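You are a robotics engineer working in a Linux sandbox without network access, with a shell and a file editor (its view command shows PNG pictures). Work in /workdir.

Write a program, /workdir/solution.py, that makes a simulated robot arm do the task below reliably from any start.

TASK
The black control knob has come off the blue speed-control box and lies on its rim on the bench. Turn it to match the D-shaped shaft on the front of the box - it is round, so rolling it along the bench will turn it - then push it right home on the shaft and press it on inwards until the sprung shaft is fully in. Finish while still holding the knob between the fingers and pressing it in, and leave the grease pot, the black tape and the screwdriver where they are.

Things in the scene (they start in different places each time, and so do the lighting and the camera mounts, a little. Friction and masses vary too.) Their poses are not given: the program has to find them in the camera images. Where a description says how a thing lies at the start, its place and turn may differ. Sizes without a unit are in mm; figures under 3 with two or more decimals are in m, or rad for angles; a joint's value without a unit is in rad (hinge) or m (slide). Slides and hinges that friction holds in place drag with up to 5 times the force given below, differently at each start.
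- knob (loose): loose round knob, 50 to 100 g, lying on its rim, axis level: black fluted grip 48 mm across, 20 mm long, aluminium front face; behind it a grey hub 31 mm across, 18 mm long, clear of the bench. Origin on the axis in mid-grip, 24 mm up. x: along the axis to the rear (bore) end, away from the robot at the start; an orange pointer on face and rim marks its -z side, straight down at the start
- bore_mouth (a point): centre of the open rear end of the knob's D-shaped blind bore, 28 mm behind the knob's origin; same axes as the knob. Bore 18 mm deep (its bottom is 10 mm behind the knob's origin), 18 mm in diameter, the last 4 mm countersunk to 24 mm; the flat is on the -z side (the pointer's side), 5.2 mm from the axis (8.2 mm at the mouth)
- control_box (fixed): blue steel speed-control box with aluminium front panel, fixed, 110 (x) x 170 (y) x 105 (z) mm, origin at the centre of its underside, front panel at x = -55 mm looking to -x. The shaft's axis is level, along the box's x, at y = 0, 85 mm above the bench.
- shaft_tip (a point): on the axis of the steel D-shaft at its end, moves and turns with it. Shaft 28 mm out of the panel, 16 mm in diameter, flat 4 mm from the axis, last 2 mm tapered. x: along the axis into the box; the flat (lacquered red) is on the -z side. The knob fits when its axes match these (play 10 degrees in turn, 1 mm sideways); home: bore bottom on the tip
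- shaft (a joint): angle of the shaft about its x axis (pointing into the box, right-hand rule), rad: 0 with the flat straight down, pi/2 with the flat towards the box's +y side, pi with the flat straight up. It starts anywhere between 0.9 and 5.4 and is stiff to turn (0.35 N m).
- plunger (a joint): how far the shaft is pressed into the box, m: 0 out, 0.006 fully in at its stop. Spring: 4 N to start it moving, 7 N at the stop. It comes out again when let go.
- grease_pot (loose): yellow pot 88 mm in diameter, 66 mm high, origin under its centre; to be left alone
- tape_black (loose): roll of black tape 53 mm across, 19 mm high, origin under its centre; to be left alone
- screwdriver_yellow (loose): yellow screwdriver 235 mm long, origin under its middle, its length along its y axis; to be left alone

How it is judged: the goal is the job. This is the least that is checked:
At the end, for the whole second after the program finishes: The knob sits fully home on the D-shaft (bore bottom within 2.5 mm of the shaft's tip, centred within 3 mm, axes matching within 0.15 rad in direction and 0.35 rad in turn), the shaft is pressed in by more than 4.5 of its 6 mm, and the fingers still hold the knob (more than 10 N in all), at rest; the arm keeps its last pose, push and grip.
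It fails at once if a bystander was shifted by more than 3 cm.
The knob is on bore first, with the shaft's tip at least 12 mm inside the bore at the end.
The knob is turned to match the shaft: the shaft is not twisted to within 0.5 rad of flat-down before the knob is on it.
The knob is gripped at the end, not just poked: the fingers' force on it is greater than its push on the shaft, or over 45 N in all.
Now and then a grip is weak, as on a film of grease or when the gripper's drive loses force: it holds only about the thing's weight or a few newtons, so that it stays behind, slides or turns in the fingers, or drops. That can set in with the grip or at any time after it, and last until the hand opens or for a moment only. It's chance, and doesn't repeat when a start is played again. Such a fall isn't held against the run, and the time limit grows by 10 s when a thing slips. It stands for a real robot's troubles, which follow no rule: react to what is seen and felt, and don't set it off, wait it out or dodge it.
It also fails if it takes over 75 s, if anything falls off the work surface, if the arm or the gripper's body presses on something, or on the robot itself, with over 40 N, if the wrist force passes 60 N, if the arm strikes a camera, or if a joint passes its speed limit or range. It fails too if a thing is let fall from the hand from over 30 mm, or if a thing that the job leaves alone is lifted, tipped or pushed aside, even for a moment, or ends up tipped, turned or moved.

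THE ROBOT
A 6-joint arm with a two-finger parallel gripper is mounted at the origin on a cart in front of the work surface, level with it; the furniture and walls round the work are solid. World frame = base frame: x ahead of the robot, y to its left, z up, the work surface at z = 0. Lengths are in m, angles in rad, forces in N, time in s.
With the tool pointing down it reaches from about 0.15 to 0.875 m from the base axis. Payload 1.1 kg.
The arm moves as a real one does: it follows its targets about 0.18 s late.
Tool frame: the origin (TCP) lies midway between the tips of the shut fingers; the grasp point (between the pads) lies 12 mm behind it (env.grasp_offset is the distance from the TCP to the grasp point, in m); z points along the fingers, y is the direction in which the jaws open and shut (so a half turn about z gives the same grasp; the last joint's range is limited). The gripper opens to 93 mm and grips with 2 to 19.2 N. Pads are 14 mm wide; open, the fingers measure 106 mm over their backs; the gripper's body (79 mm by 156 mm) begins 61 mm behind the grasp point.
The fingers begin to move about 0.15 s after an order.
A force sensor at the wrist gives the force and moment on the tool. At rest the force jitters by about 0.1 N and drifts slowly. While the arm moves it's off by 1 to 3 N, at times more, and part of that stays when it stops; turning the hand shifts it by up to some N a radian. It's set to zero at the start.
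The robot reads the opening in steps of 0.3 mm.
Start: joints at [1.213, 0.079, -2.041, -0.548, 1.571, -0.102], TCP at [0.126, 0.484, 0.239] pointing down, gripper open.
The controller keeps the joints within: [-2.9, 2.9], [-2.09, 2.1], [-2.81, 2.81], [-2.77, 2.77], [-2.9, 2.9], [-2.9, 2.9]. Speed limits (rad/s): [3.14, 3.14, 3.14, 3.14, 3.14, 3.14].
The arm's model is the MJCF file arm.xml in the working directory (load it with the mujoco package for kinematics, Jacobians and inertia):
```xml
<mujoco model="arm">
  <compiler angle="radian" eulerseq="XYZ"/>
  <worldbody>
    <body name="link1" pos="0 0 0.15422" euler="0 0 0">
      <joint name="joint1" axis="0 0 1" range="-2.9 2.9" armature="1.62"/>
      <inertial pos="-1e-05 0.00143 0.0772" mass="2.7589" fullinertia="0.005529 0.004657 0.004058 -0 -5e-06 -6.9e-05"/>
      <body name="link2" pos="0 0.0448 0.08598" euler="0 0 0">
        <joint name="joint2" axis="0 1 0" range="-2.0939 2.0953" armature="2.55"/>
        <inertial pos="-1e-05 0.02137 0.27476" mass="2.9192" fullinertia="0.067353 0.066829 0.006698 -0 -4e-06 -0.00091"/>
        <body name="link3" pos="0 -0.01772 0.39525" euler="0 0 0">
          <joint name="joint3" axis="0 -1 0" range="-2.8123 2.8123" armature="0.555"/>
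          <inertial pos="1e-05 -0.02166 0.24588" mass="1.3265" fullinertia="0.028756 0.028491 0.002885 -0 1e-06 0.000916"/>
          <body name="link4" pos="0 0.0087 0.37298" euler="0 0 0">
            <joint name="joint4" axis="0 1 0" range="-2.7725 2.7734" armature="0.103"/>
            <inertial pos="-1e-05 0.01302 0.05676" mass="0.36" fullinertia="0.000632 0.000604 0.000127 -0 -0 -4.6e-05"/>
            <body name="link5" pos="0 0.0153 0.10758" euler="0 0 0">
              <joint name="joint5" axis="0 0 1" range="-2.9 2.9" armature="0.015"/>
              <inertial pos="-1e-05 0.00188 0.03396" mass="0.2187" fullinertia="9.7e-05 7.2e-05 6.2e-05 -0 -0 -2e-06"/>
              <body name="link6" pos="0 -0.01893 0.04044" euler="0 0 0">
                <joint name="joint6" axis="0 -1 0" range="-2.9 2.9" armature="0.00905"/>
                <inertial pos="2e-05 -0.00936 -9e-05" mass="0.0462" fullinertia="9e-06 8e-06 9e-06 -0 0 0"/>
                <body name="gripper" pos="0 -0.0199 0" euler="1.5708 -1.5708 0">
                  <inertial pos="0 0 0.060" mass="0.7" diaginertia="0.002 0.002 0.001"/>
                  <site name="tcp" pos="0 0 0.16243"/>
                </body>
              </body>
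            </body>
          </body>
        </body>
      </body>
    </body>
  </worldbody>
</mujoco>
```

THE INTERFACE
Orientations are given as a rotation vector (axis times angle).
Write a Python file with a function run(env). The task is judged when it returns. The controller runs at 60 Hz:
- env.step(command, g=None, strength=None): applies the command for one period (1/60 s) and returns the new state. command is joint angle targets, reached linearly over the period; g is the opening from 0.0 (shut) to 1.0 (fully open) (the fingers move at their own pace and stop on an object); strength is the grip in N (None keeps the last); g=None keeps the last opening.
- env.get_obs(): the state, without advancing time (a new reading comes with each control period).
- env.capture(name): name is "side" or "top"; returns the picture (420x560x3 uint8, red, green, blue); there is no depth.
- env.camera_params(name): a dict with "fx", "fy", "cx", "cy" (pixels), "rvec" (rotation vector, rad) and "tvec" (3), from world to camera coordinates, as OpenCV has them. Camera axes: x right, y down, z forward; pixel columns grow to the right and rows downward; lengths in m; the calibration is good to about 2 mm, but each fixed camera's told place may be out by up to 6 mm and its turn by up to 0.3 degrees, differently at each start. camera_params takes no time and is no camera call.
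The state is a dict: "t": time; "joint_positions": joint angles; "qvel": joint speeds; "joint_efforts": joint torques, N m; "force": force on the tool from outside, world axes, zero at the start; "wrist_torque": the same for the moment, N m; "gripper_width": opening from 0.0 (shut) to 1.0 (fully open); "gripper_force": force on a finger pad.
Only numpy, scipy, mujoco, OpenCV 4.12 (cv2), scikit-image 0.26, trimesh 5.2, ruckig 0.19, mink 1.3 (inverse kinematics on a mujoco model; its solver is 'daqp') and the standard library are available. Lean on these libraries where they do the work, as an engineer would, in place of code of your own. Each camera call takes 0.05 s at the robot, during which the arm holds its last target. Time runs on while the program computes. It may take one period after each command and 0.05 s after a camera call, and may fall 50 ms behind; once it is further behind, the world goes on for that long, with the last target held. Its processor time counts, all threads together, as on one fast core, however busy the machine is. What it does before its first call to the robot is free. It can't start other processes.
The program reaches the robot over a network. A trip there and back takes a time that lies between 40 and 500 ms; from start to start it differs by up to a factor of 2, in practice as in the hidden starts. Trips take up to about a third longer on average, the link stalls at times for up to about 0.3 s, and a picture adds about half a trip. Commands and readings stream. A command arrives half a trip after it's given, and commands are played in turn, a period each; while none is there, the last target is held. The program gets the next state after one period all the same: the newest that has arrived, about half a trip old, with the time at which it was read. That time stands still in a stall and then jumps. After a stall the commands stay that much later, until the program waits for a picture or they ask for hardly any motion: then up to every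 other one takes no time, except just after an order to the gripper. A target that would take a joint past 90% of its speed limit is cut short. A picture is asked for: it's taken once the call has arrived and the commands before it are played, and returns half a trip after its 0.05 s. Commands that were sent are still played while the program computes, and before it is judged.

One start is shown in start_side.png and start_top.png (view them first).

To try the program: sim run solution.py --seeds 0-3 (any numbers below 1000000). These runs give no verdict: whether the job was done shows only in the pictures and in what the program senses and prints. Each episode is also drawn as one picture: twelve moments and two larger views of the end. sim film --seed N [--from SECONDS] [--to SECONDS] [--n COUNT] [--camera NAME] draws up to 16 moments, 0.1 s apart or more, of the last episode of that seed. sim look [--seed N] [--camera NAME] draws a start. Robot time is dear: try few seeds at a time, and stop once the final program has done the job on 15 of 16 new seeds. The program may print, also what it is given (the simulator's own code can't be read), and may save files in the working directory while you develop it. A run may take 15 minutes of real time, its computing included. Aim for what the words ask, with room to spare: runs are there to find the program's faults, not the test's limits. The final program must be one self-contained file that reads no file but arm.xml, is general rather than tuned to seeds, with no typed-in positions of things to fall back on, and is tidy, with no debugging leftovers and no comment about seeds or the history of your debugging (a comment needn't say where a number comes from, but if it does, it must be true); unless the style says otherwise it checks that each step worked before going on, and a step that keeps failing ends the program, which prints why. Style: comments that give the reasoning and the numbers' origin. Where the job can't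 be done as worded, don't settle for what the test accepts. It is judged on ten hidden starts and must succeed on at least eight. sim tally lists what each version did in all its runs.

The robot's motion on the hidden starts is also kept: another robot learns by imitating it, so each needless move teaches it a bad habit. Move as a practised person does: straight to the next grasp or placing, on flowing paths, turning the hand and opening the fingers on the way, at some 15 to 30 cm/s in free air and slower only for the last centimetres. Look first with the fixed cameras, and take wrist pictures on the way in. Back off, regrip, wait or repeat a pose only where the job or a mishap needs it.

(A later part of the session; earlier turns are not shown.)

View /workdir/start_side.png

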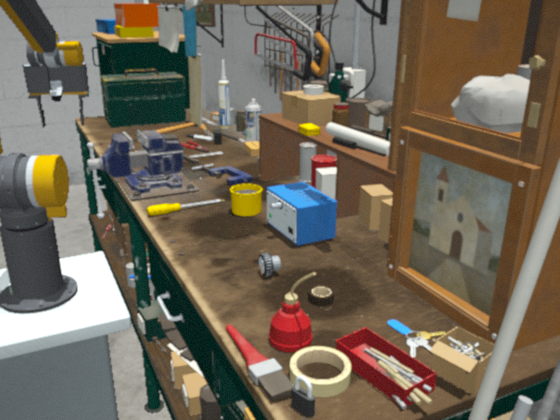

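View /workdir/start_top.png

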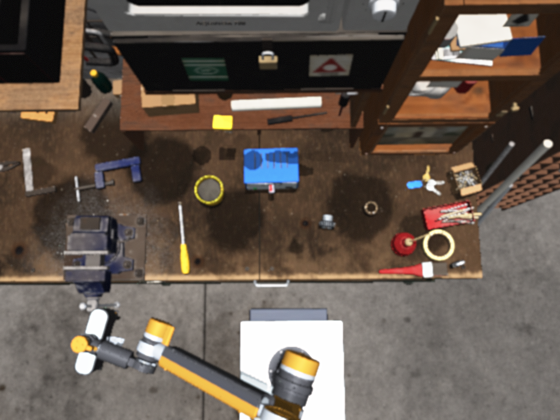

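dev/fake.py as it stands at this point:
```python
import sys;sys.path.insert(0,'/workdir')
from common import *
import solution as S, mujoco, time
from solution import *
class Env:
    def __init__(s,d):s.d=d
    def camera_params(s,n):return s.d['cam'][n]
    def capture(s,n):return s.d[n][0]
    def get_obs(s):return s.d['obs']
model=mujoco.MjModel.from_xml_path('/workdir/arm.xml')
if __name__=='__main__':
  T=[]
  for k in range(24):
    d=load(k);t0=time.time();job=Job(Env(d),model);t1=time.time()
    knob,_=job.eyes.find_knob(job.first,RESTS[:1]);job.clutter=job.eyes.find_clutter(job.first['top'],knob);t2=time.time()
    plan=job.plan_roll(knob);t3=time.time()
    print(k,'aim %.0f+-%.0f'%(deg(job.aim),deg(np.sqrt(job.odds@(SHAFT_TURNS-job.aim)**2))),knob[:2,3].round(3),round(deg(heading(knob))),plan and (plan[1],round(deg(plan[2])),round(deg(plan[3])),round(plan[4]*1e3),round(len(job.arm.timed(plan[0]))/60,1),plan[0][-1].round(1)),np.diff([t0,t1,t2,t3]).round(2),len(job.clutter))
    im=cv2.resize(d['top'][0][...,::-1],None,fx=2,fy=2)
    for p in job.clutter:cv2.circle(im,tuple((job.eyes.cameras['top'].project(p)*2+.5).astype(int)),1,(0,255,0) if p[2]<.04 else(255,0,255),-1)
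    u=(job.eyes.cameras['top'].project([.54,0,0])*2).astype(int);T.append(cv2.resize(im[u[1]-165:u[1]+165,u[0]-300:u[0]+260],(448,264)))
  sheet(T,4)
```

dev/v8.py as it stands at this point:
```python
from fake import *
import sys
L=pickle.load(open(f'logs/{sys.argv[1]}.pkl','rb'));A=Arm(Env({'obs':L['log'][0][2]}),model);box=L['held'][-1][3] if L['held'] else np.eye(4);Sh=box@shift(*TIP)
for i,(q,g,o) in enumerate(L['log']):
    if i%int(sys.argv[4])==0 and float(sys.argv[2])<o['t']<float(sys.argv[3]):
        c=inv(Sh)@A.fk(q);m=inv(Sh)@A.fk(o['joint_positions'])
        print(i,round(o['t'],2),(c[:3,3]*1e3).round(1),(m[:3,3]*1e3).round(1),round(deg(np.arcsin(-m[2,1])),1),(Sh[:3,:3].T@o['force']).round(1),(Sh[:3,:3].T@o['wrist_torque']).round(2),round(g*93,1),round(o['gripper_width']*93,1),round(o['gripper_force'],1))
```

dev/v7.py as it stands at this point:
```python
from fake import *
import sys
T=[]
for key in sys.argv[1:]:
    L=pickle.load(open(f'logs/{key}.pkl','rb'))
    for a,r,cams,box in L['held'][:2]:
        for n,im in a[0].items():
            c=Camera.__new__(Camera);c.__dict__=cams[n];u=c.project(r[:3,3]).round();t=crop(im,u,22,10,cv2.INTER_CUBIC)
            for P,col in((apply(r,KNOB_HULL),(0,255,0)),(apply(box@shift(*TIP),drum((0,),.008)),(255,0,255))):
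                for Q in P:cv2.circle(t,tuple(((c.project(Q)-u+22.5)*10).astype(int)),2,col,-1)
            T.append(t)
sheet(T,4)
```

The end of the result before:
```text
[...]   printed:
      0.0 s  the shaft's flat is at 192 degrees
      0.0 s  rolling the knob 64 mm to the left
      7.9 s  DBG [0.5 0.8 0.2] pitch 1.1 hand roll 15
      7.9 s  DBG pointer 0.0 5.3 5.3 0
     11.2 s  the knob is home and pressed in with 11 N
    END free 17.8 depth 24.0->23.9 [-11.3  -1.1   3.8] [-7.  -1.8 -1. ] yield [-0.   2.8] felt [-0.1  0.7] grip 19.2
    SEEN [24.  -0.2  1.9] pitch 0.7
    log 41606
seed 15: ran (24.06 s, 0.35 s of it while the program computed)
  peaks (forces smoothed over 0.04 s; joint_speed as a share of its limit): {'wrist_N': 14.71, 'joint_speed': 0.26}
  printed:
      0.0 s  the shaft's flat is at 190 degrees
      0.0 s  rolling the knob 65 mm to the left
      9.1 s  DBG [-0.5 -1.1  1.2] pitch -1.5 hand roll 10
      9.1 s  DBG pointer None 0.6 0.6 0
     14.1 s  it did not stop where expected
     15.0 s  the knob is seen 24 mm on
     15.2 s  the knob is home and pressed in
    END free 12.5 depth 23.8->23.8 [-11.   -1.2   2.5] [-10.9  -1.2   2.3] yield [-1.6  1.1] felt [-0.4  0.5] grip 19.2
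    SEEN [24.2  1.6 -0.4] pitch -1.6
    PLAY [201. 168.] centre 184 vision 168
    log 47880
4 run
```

```bash
cd /workdir; cat > dev/t8.py <<'E'
from fake import *
T=[]
for key in '43388 42756 13310 20625 39982 46275 31614 29446 17203 53814 47880 41212'.split():
    L=pickle.load(open(f'logs/{key}.pkl','rb'));A=Arm(Env({'obs':L['log'][0][2]}),model);log=L['log'];Sh=L['held'][-1][3]@shift(*TIP)
    im=np.full((400,450,3),255,np.uint8);cv2.putText(im,key,(5,20),0,.6,0)
    M=[inv(Sh)@A.fk(o['joint_positions']) for q,g,o in log];i0=max(i for i,m in enumerate(M) if -log[i][2]['force']@Sh[:3,0]>9)
    ro=lambda m:deg(np.arctan2(-m[2,1],-m[1,1]));a0=ro(M[i0])
    for x in range(-30,31,10):cv2.line(im,(225+6*x,0),(225+6*x,400),(200,200,200))
    cv2.line(im,(0,200),(450,200),(200,200,200))
    for i in range(i0+30,len(log)):
        o=log[i][2];t=(Sh[:3,:3].T@o['wrist_torque'])@M[i][:3,2];f=Sh[:3,:3].T@o['force'];x=int(225+6*(ro(M[i])-a0))
        cv2.circle(im,(x,int(200-t*1000)),1,(0,0,255),-1);cv2.circle(im,(x,int(200-f[1]*20)),1,(0,160,0),-1);cv2.circle(im,(x,int(200-f[2]*20)),1,(255,0,0),-1)
    T.append(im)
sheet(T,4)
E
python dev/t8.py; python dev/v8.py 41606 9.5 13 9
```

View /workdir/z.png

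```text
477 9.56 [-8.9  1.9 -6.8] [-14.1   1.7  -6.6] 15.2 [-1.2  0.1  0.6] [-0.16  0.26  0.01] 24.0 47.5 19.1
486 9.71 [-6.6  1.9 -6.7] [-11.7   1.7  -6.6] 15.2 [-1.5 -0.1  1.2] [-0.15  0.27  0.01] 24.0 47.5 19.1
495 9.86 [-4.3  1.9 -6.5] [-9.4  1.7 -6.6] 15.2 [-1.5 -0.3  1.1] [-0.17  0.28  0.01] 24.0 47.5 19.1
504 10.01 [-2.5  1.9 -5.9] [-7.4  1.7 -6.7] 15.2 [-5.1 -0.1  2.9] [-0.08  0.64  0.16] 24.0 47.5 19.1
513 10.14 [-2.1  1.9 -5.3] [-5.5  1.7 -6.7] 15.2 [-5.7 -0.5  3.8] [-0.07  0.74  0.2 ] 24.0 47.5 19.1
522 10.31 [-1.5  1.9 -4.7] [-3.8  1.7 -6.7] 15.2 [-6.4 -0.4  2.7] [-0.12  0.91  0.22] 24.0 47.5 19.1
531 10.46 [-0.8  1.9 -4.2] [-3.4  1.7 -6.6] 15.2 [-7.1 -0.5  2.7] [-0.15  0.96  0.22] 24.0 47.5 19.1
540 10.61 [-0.3  1.9 -3.9] [-3.   1.7 -6.6] 15.3 [-7.3 -0.7  2.8] [-0.17  1.    0.22] 24.0 47.5 19.1
549 10.76 [ 0.1  1.8 -3.4] [-2.8  1.7 -6.7] 15.3 [-10.5  -0.6   4.5] [-0.08  1.38  0.38] 24.0 47.5 19.1
558 10.91 [ 0.2  1.8 -2.3] [-2.7  1.7 -6.8] 15.3 [-13.5  -0.3   6.7] [0.02 1.67 0.51] 24.0 47.5 19.1
567 11.06 [ 0.3  1.8 -1.5] [-2.7  1.8 -6.8] 15.3 [-13.5  -0.4   5.9] [-0.02  1.76  0.51] 24.0 47.5 19.1
576 11.21 [ 0.3  1.8 -1. ] [-2.8  1.8 -6.6] 15.3 [-10.9  -0.7   2.2] [-0.22  1.62  0.37] 24.0 47.5 19.1
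585 11.36 [ 0.3  1.8 -1. ] [-2.8  1.8 -6.4] 15.3 [-8.6 -1.3 -0.3] [-0.4   1.47  0.25] 24.0 47.5 19.1
594 11.51 [ 0.3  1.8 -1. ] [-2.9  1.8 -6.2] 15.3 [-7.4 -1.5 -1.7] [-0.46  1.39  0.17] 24.0 47.5 19.1
603 11.65 [ 0.3  1.8 -1. ] [-2.9  1.8 -6.2] 15.3 [-7.  -1.5 -2.2] [-0.48  1.39  0.16] 24.0 47.5 19.1
612 11.8 [ 0.3  1.8 -1. ] [-2.9  1.8 -6.2] 15.3 [-7.1 -1.4 -2. ] [-0.48  1.39  0.16] 24.0 47.5 19.1
621 11.96 [ 0.3  1.8 -1. ] [-2.9  1.8 -6.1] 15.3 [-7.  -1.3 -2.1] [-0.47  1.38  0.16] 24.0 47.5 19.2
630 12.11 [ 0.3  1.8 -1. ] [-2.9  1.8 -6.1] 15.3 [-7.1 -1.7 -2.2] [-0.47  1.38  0.16] 24.0 47.5 19.1
639 12.25 [ 0.3  1.8 -1. ] [-2.9  1.8 -6.1] 15.3 [-7.  -1.6 -2.2] [-0.47  1.39  0.16] 24.0 47.5 19.2
648 12.93 [ 0.3  1.8 -1. ] [-2.9  1.8 -6.1] 15.3 [-7.  -1.5 -2.3] [-0.47  1.38  0.15] 24.0 47.5 19.2
```

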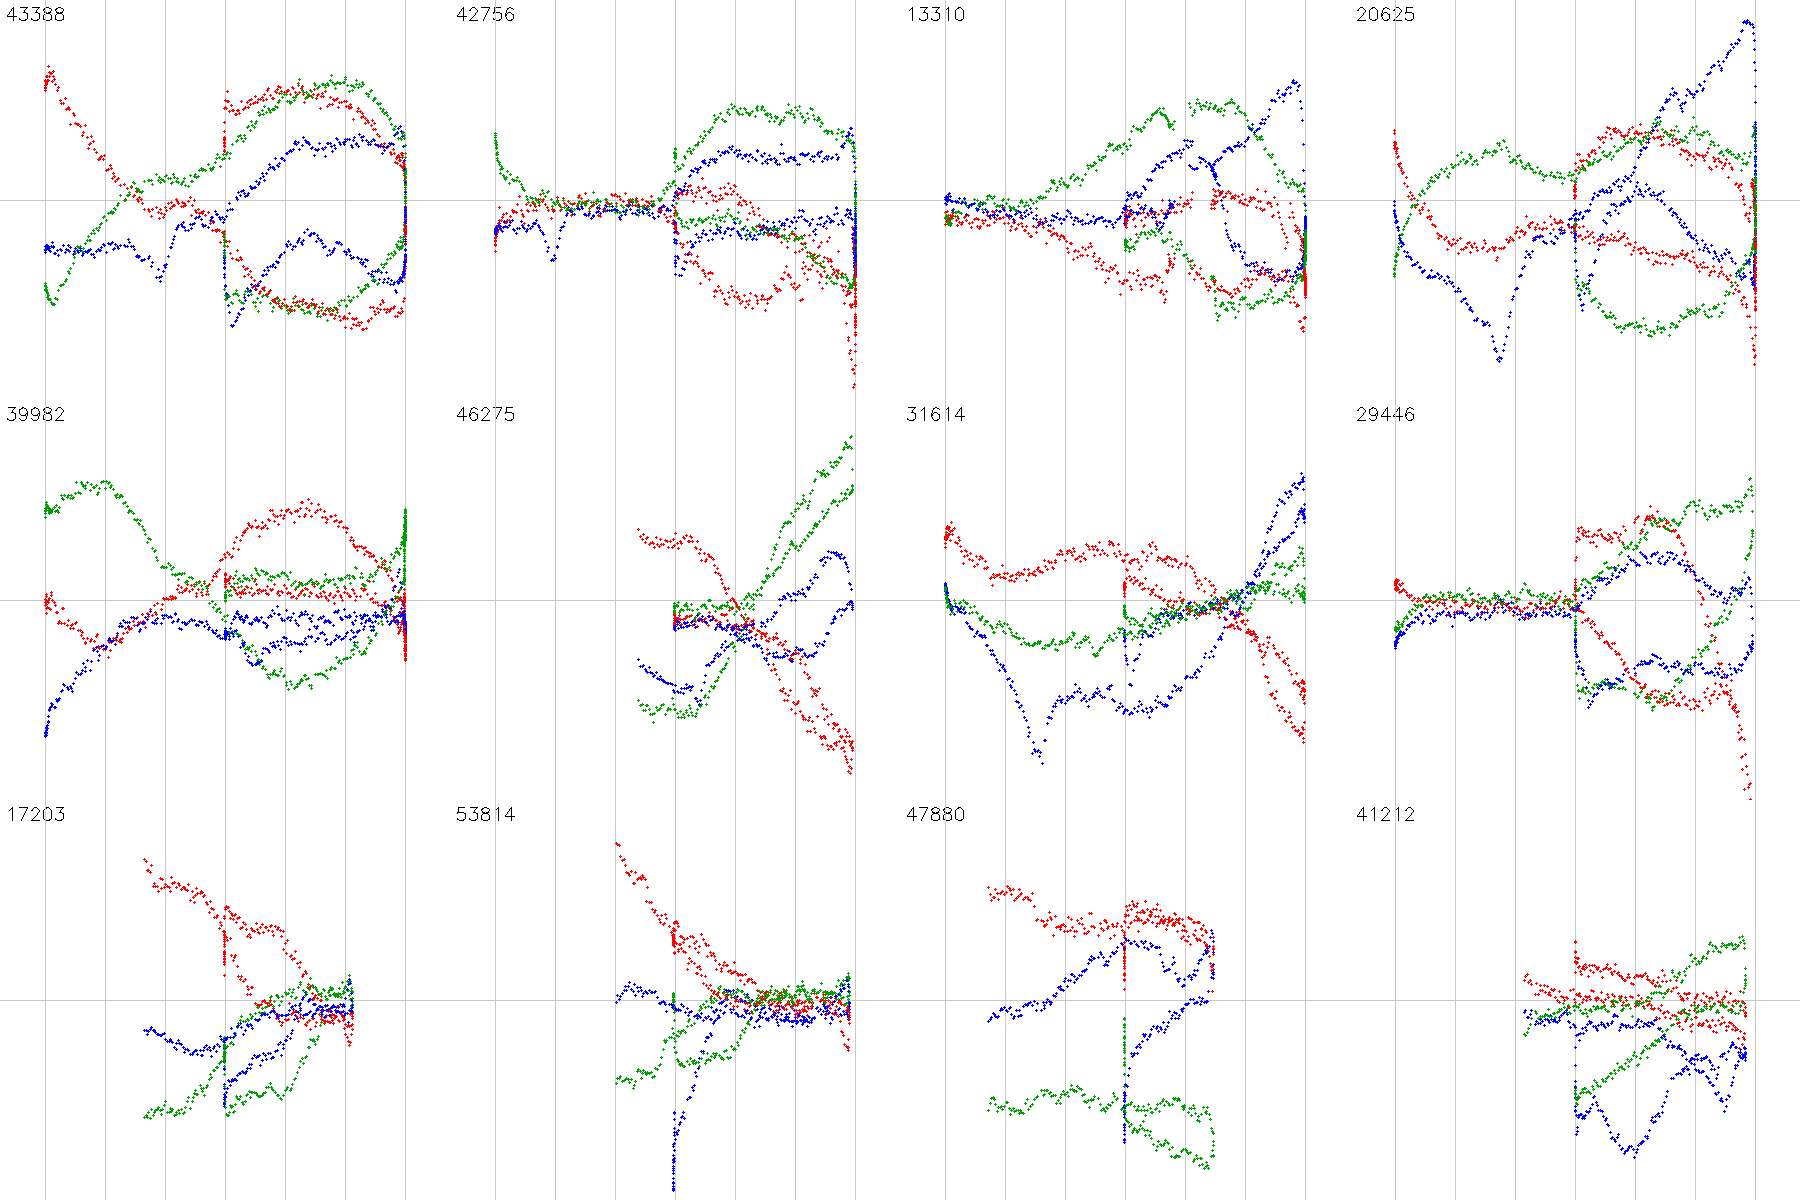

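```bash
cd /workdir; sim film --seed 5 --from 7.8 --to 17.5 --n 12 --camera side; python - <<'E'
import cv2,glob,os
f=max(glob.glob('pics/*'),key=os.path.getmtime);print(f,cv2.imread(f).shape)
E
```

```text
picture: /workdir/pics/part_0_5.png
pics/part_0_5.png (675, 1200, 3)
```

View /workdir/pics/part_0_5.png

```bash
cd /workdir; python dev/v8.py 42756 8.4 9.5 2; python dev/v8.py 39982 8.9 10.6 6
```

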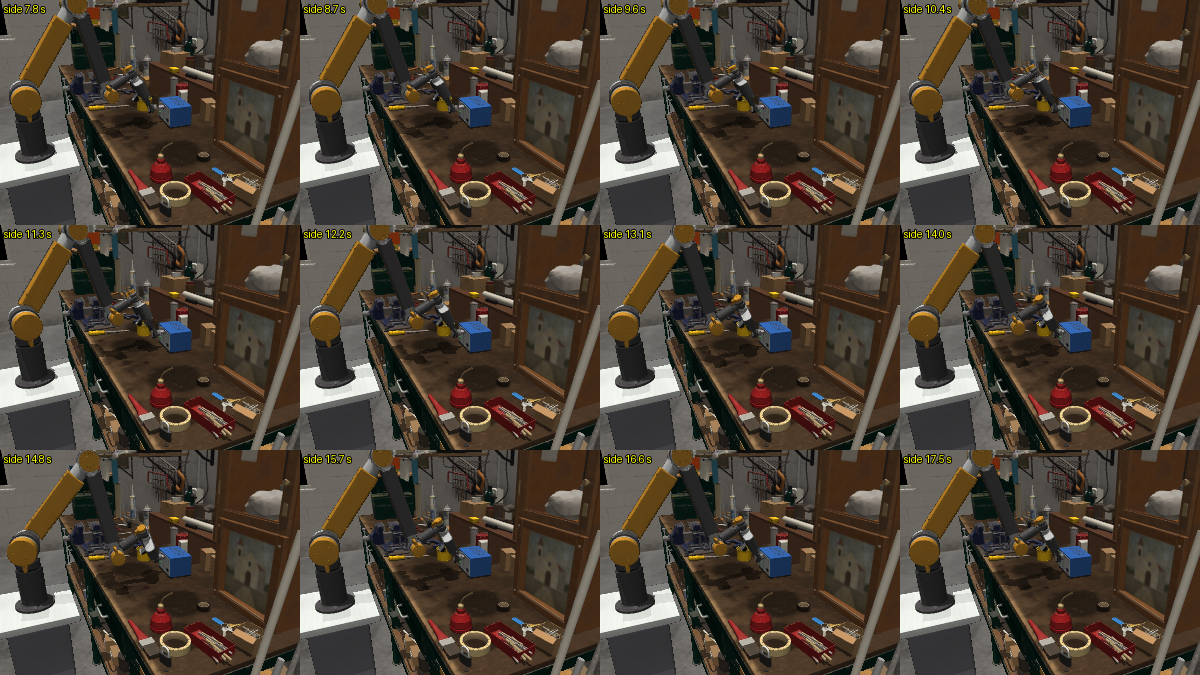

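```text
408 8.44 [-31.7  -0.7  -7.1] [-36.7  -0.3  -7.2] -2.0 [ 0.2 -0.2 -0.7] [-0.01  0.23 -0.01] 24.0 47.5 19.2
410 8.47 [-30.7  -0.7  -7.1] [-36.7  -0.3  -7.2] -2.0 [ 0.2 -0.1 -0.5] [-0.    0.23 -0.01] 24.0 47.5 19.2
412 8.5 [-29.7  -0.7  -7.1] [-36.6  -0.2  -7.1] -2.0 [ 0.2 -0.2 -0.6] [-0.01  0.23 -0.  ] 24.0 47.5 19.2
414 8.54 [-28.7  -0.7  -7.1] [-36.2  -0.1  -7. ] -2.0 [ 0.1  0.1 -0.6] [-0.    0.25 -0.01] 24.0 47.5 19.2
416 8.57 [-27.7  -0.7  -7.1] [-35.8  -0.   -6.8] -2.0 [ 0.5  0.2 -0.6] [-0.    0.24 -0.01] 24.0 47.5 19.2
418 8.61 [-26.7  -0.7  -7.1] [-35.2   0.1  -6.5] -2.0 [ 0.3  0.  -0.5] [-0.01  0.24 -0.01] 24.0 47.5 19.2
420 8.63 [-25.7  -0.7  -7.1] [-34.6   0.3  -6.3] -2.0 [ 0.2  0.2 -0.7] [ 0.01  0.24 -0.01] 24.0 47.5 19.2
422 8.68 [-24.7  -0.7  -7.1] [-33.6   0.4  -6. ] -2.0 [ 0.5 -0.  -0.5] [ 0.    0.22 -0.01] 24.0 47.5 19.2
424 8.69 [-23.7  -0.7  -7.1] [-33.1   0.4  -5.9] -2.0 [ 0.6 -0.5 -0.8] [-0.01  0.23 -0.01] 24.0 47.5 19.2
426 8.74 [-22.7  -0.7  -7.1] [-31.8   0.3  -5.9] -2.0 [ 0.6 -0.2 -0.6] [ 0.    0.24 -0.  ] 24.0 47.5 19.2
428 8.77 [-21.7  -0.7  -7.1] [-31.1   0.2  -6. ] -2.0 [ 0.6  0.  -0.6] [-0.01  0.24  0.  ] 24.0 47.5 19.2
430 8.8 [-20.9  -0.7  -7.1] [-30.2   0.1  -6.2] -2.0 [ 0.4  0.1 -0.5] [-0.    0.25 -0.  ] 24.0 47.5 19.2
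432 8.84 [-20.4  -0.7  -7.1] [-29.   -0.1  -6.3] -2.0 [ 0.3 -0.1 -0.5] [ 0.01  0.23 -0.01] 24.0 47.5 19.2
434 8.88 [-20.   -0.7  -7.1] [-28.1  -0.2  -6.5] -2.0 [ 0.4 -0.1 -0.2] [-0.01  0.23 -0.01] 24.0 47.5 19.2
436 8.91 [-19.7  -0.7  -7.1] [-27.1  -0.3  -6.6] -2.0 [ 0.2 -0.3 -0.8] [-0.02  0.23 -0.  ] 24.0 47.5 19.2
438 8.93 [-19.4  -0.7  -7.1] [-26.4  -0.3  -6.7] -2.0 [ 0.2 -0.3 -0.2] [-0.01  0.23 -0.01] 24.0 47.5 19.2
440 8.97 [-19.3  -0.7  -7.1] [-25.4  -0.4  -6.8] -2.0 [-0.1 -0.3 -0.3] [-0.02  0.28 -0.01] 24.0 47.5 19.2
442 9.01 [-19.   -0.7  -7.1] [-24.7  -0.4  -7.3] -2.0 [-4.1 -0.3  0.4] [-0.01  0.76 -0.02] 24.0 47.5 19.2
444 9.04 [-18.6  -0.7  -7.1] [-24.1  -0.5  -7.6] -2.0 [-4.5  0.1  0.8] [ 0.02  0.78 -0.02] 24.0 47.5 19.2
446 9.07 [-18.3  -0.7  -7. ] [-23.6  -0.5  -7.6] -2.0 [-4.6 -0.1  1. ] [ 0.01  0.78 -0.03] 24.0 47.5 19.2
448 9.1 [-18.1  -0.7  -6.9] [-22.9  -0.5  -7.7] -2.0 [-5.2 -0.2  1.1] [ 0.02  0.83 -0.03] 24.0 47.5 19.2
450 9.14 [-17.9  -0.7  -6.8] [-22.1  -0.5  -7.7] -2.0 [-5.  -0.   1.2] [ 0.03  0.88 -0.03] 24.0 47.5 19.2
452 9.18 [-17.8  -0.7  -6.8] [-21.6  -0.5  -7.7] -2.0 [-5.2  0.2  1.2] [ 0.02  0.91 -0.04] 24.0 47.5 19.2
454 9.2 [-17.7  -0.7  -6.7] [-21.3  -0.5  -7.7] -2.0 [-5.2 -0.1  1.1] [ 0.03  0.92 -0.03] 24.0 47.5 19.2
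456 9.24 [-17.6  -0.7  -6.7] [-20.9  -0.5  -7.8] -2.0 [-5.7 -0.   1.5] [ 0.02  0.95 -0.03] 24.0 47.5 19.2
458 9.27 [-17.6  -0.7  -6.6] [-20.7  -0.5  -7.8] -2.0 [-5.7  0.1  1.5] [ 0.02  0.97 -0.04] 24.0 47.5 19.2
460 9.31 [-17.6  -0.7  -6.6] [-20.3  -0.5  -7.8] -2.0 [-6.   0.   1.5] [ 0.02  0.99 -0.02] 24.0 47.5 19.2
462 9.32 [-17.5  -0.7  -6.6] [-20.2  -0.5  -7.8] -2.0 [-5.6  0.2  1.6] [ 0.    1.01 -0.04] 24.0 47.5 19.2
464 9.37 [-17.5  -0.7  -6.6] [-19.9  -0.5  -7.8] -2.0 [-6.1 -0.   1.4] [ 0.01  1.02 -0.04] 24.0 47.5 19.2
466 9.4 [-17.5  -0.7  -6.5] [-19.7  -0.5  -7.8] -2.0 [-6.1 -0.1  1. ] [ 0.    1.05 -0.04] 24.0 47.5 19.2
468 9.44 [-17.5  -0.7  -6.5] [-19.5  -0.5  -7.8] -2.0 [-6.4 -0.1  1.2] [ 0.01  1.06 -0.04] 24.0 47.5 19.2
470 9.47 [-17.5  -0.7  -6.5] [-19.3  -0.5  -7.7] -2.0 [-6.6 -0.3  1.1] [-0.    1.07 -0.04] 24.0 47.5 19.2
472 9.49 [-17.5  -0.7  -6.5] [-19.3  -0.5  -7.7] -2.0 [-6.4 -0.2  1.3] [-0.    1.1  -0.04] 24.0 47.5 19.2
396 8.97 [-34.    0.3  -7.1] [-36.   -0.6  -7.1] -4.5 [-0.2  1.  -0.8] [ 0.04  0.24 -0.01] 24.0 47.5 19.2
402 9.07 [-31.    0.5  -7.1] [-36.   -0.6  -7.1] -4.5 [-0.2  0.7 -0.9] [ 0.04  0.23 -0.01] 24.0 47.5 19.2
408 9.17 [-28.    0.6  -7.1] [-36.   -0.5  -7.1] -4.5 [-0.2  0.8 -0.7] [ 0.03  0.24 -0.01] 24.0 47.5 19.2
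414 9.28 [-25.    0.6  -7.1] [-35.2   0.   -6.9] -4.5 [-0.4  1.4 -0.9] [ 0.04  0.24 -0.01] 24.0 47.5 19.2
420 9.38 [-22.    0.6  -7.1] [-33.3   0.4  -6.3] -4.5 [-0.   1.1 -0.4] [ 0.04  0.24 -0.01] 24.0 47.5 19.2
426 9.47 [-19.6   0.6  -7.1] [-30.8   0.5  -5.8] -4.5 [-0.4  1.1 -1.4] [ 0.04  0.23 -0.  ] 24.0 47.5 19.2
432 9.55 [-18.6   0.6  -7.1] [-28.6   0.6  -6.1] -4.5 [-0.6  1.6 -1.1] [ 0.04  0.24 -0.02] 24.0 47.5 19.2
438 9.68 [-18.2   0.6  -7.1] [-25.1   0.6  -6.6] -4.5 [-0.5  0.7 -0.7] [ 0.04  0.24 -0.01] 24.0 47.5 19.2
444 9.78 [-17.4   0.6  -7.1] [-22.3   0.6  -6.9] -4.5 [-0.   0.9 -0.6] [ 0.04  0.24 -0.01] 24.0 47.5 19.2
450 9.88 [-15.7   0.6  -7.1] [-20.3   0.6  -7. ] -4.5 [ 0.   1.1 -0.8] [ 0.04  0.23 -0.01] 24.0 47.5 19.2
456 9.97 [-13.9   0.6  -7.1] [-19.1   0.6  -7. ] -4.5 [-0.3  1.  -1. ] [ 0.04  0.24 -0.02] 24.0 47.5 19.2
462 10.07 [-12.7   0.6  -7.1] [-18.5   0.6  -7.1] -4.5 [-0.5  1.1 -0.8] [ 0.04  0.24 -0.01] 24.0 47.5 19.2
468 10.17 [-11.7   0.6  -7.1] [-17.5   0.6  -7.1] -4.5 [-0.5  1.2 -0.8] [ 0.03  0.24 -0.01] 24.0 47.5 19.2
474 10.28 [-10.5   0.6  -7.1] [-15.9   0.6  -7.1] -4.5 [-0.   1.3 -0.5] [ 0.04  0.24 -0.02] 24.0 47.5 19.2
480 10.37 [-9.2  0.6 -7.1] [-14.4   0.6  -7.1] -4.5 [ 0.1  0.9 -1. ] [ 0.04  0.23 -0.01] 24.0 47.5 19.2
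486 10.47 [-7.7  0.6 -7.1] [-13.1   0.6  -7.1] -4.5 [-0.2  1.1 -1.1] [ 0.03  0.24 -0.01] 24.0 47.5 19.2
492 10.55 [-6.5  0.6 -7.1] [-12.2   0.6  -7.1] -4.5 [-0.3  1.1 -1. ] [ 0.04  0.24 -0.01] 24.0 47.5 19.2
```

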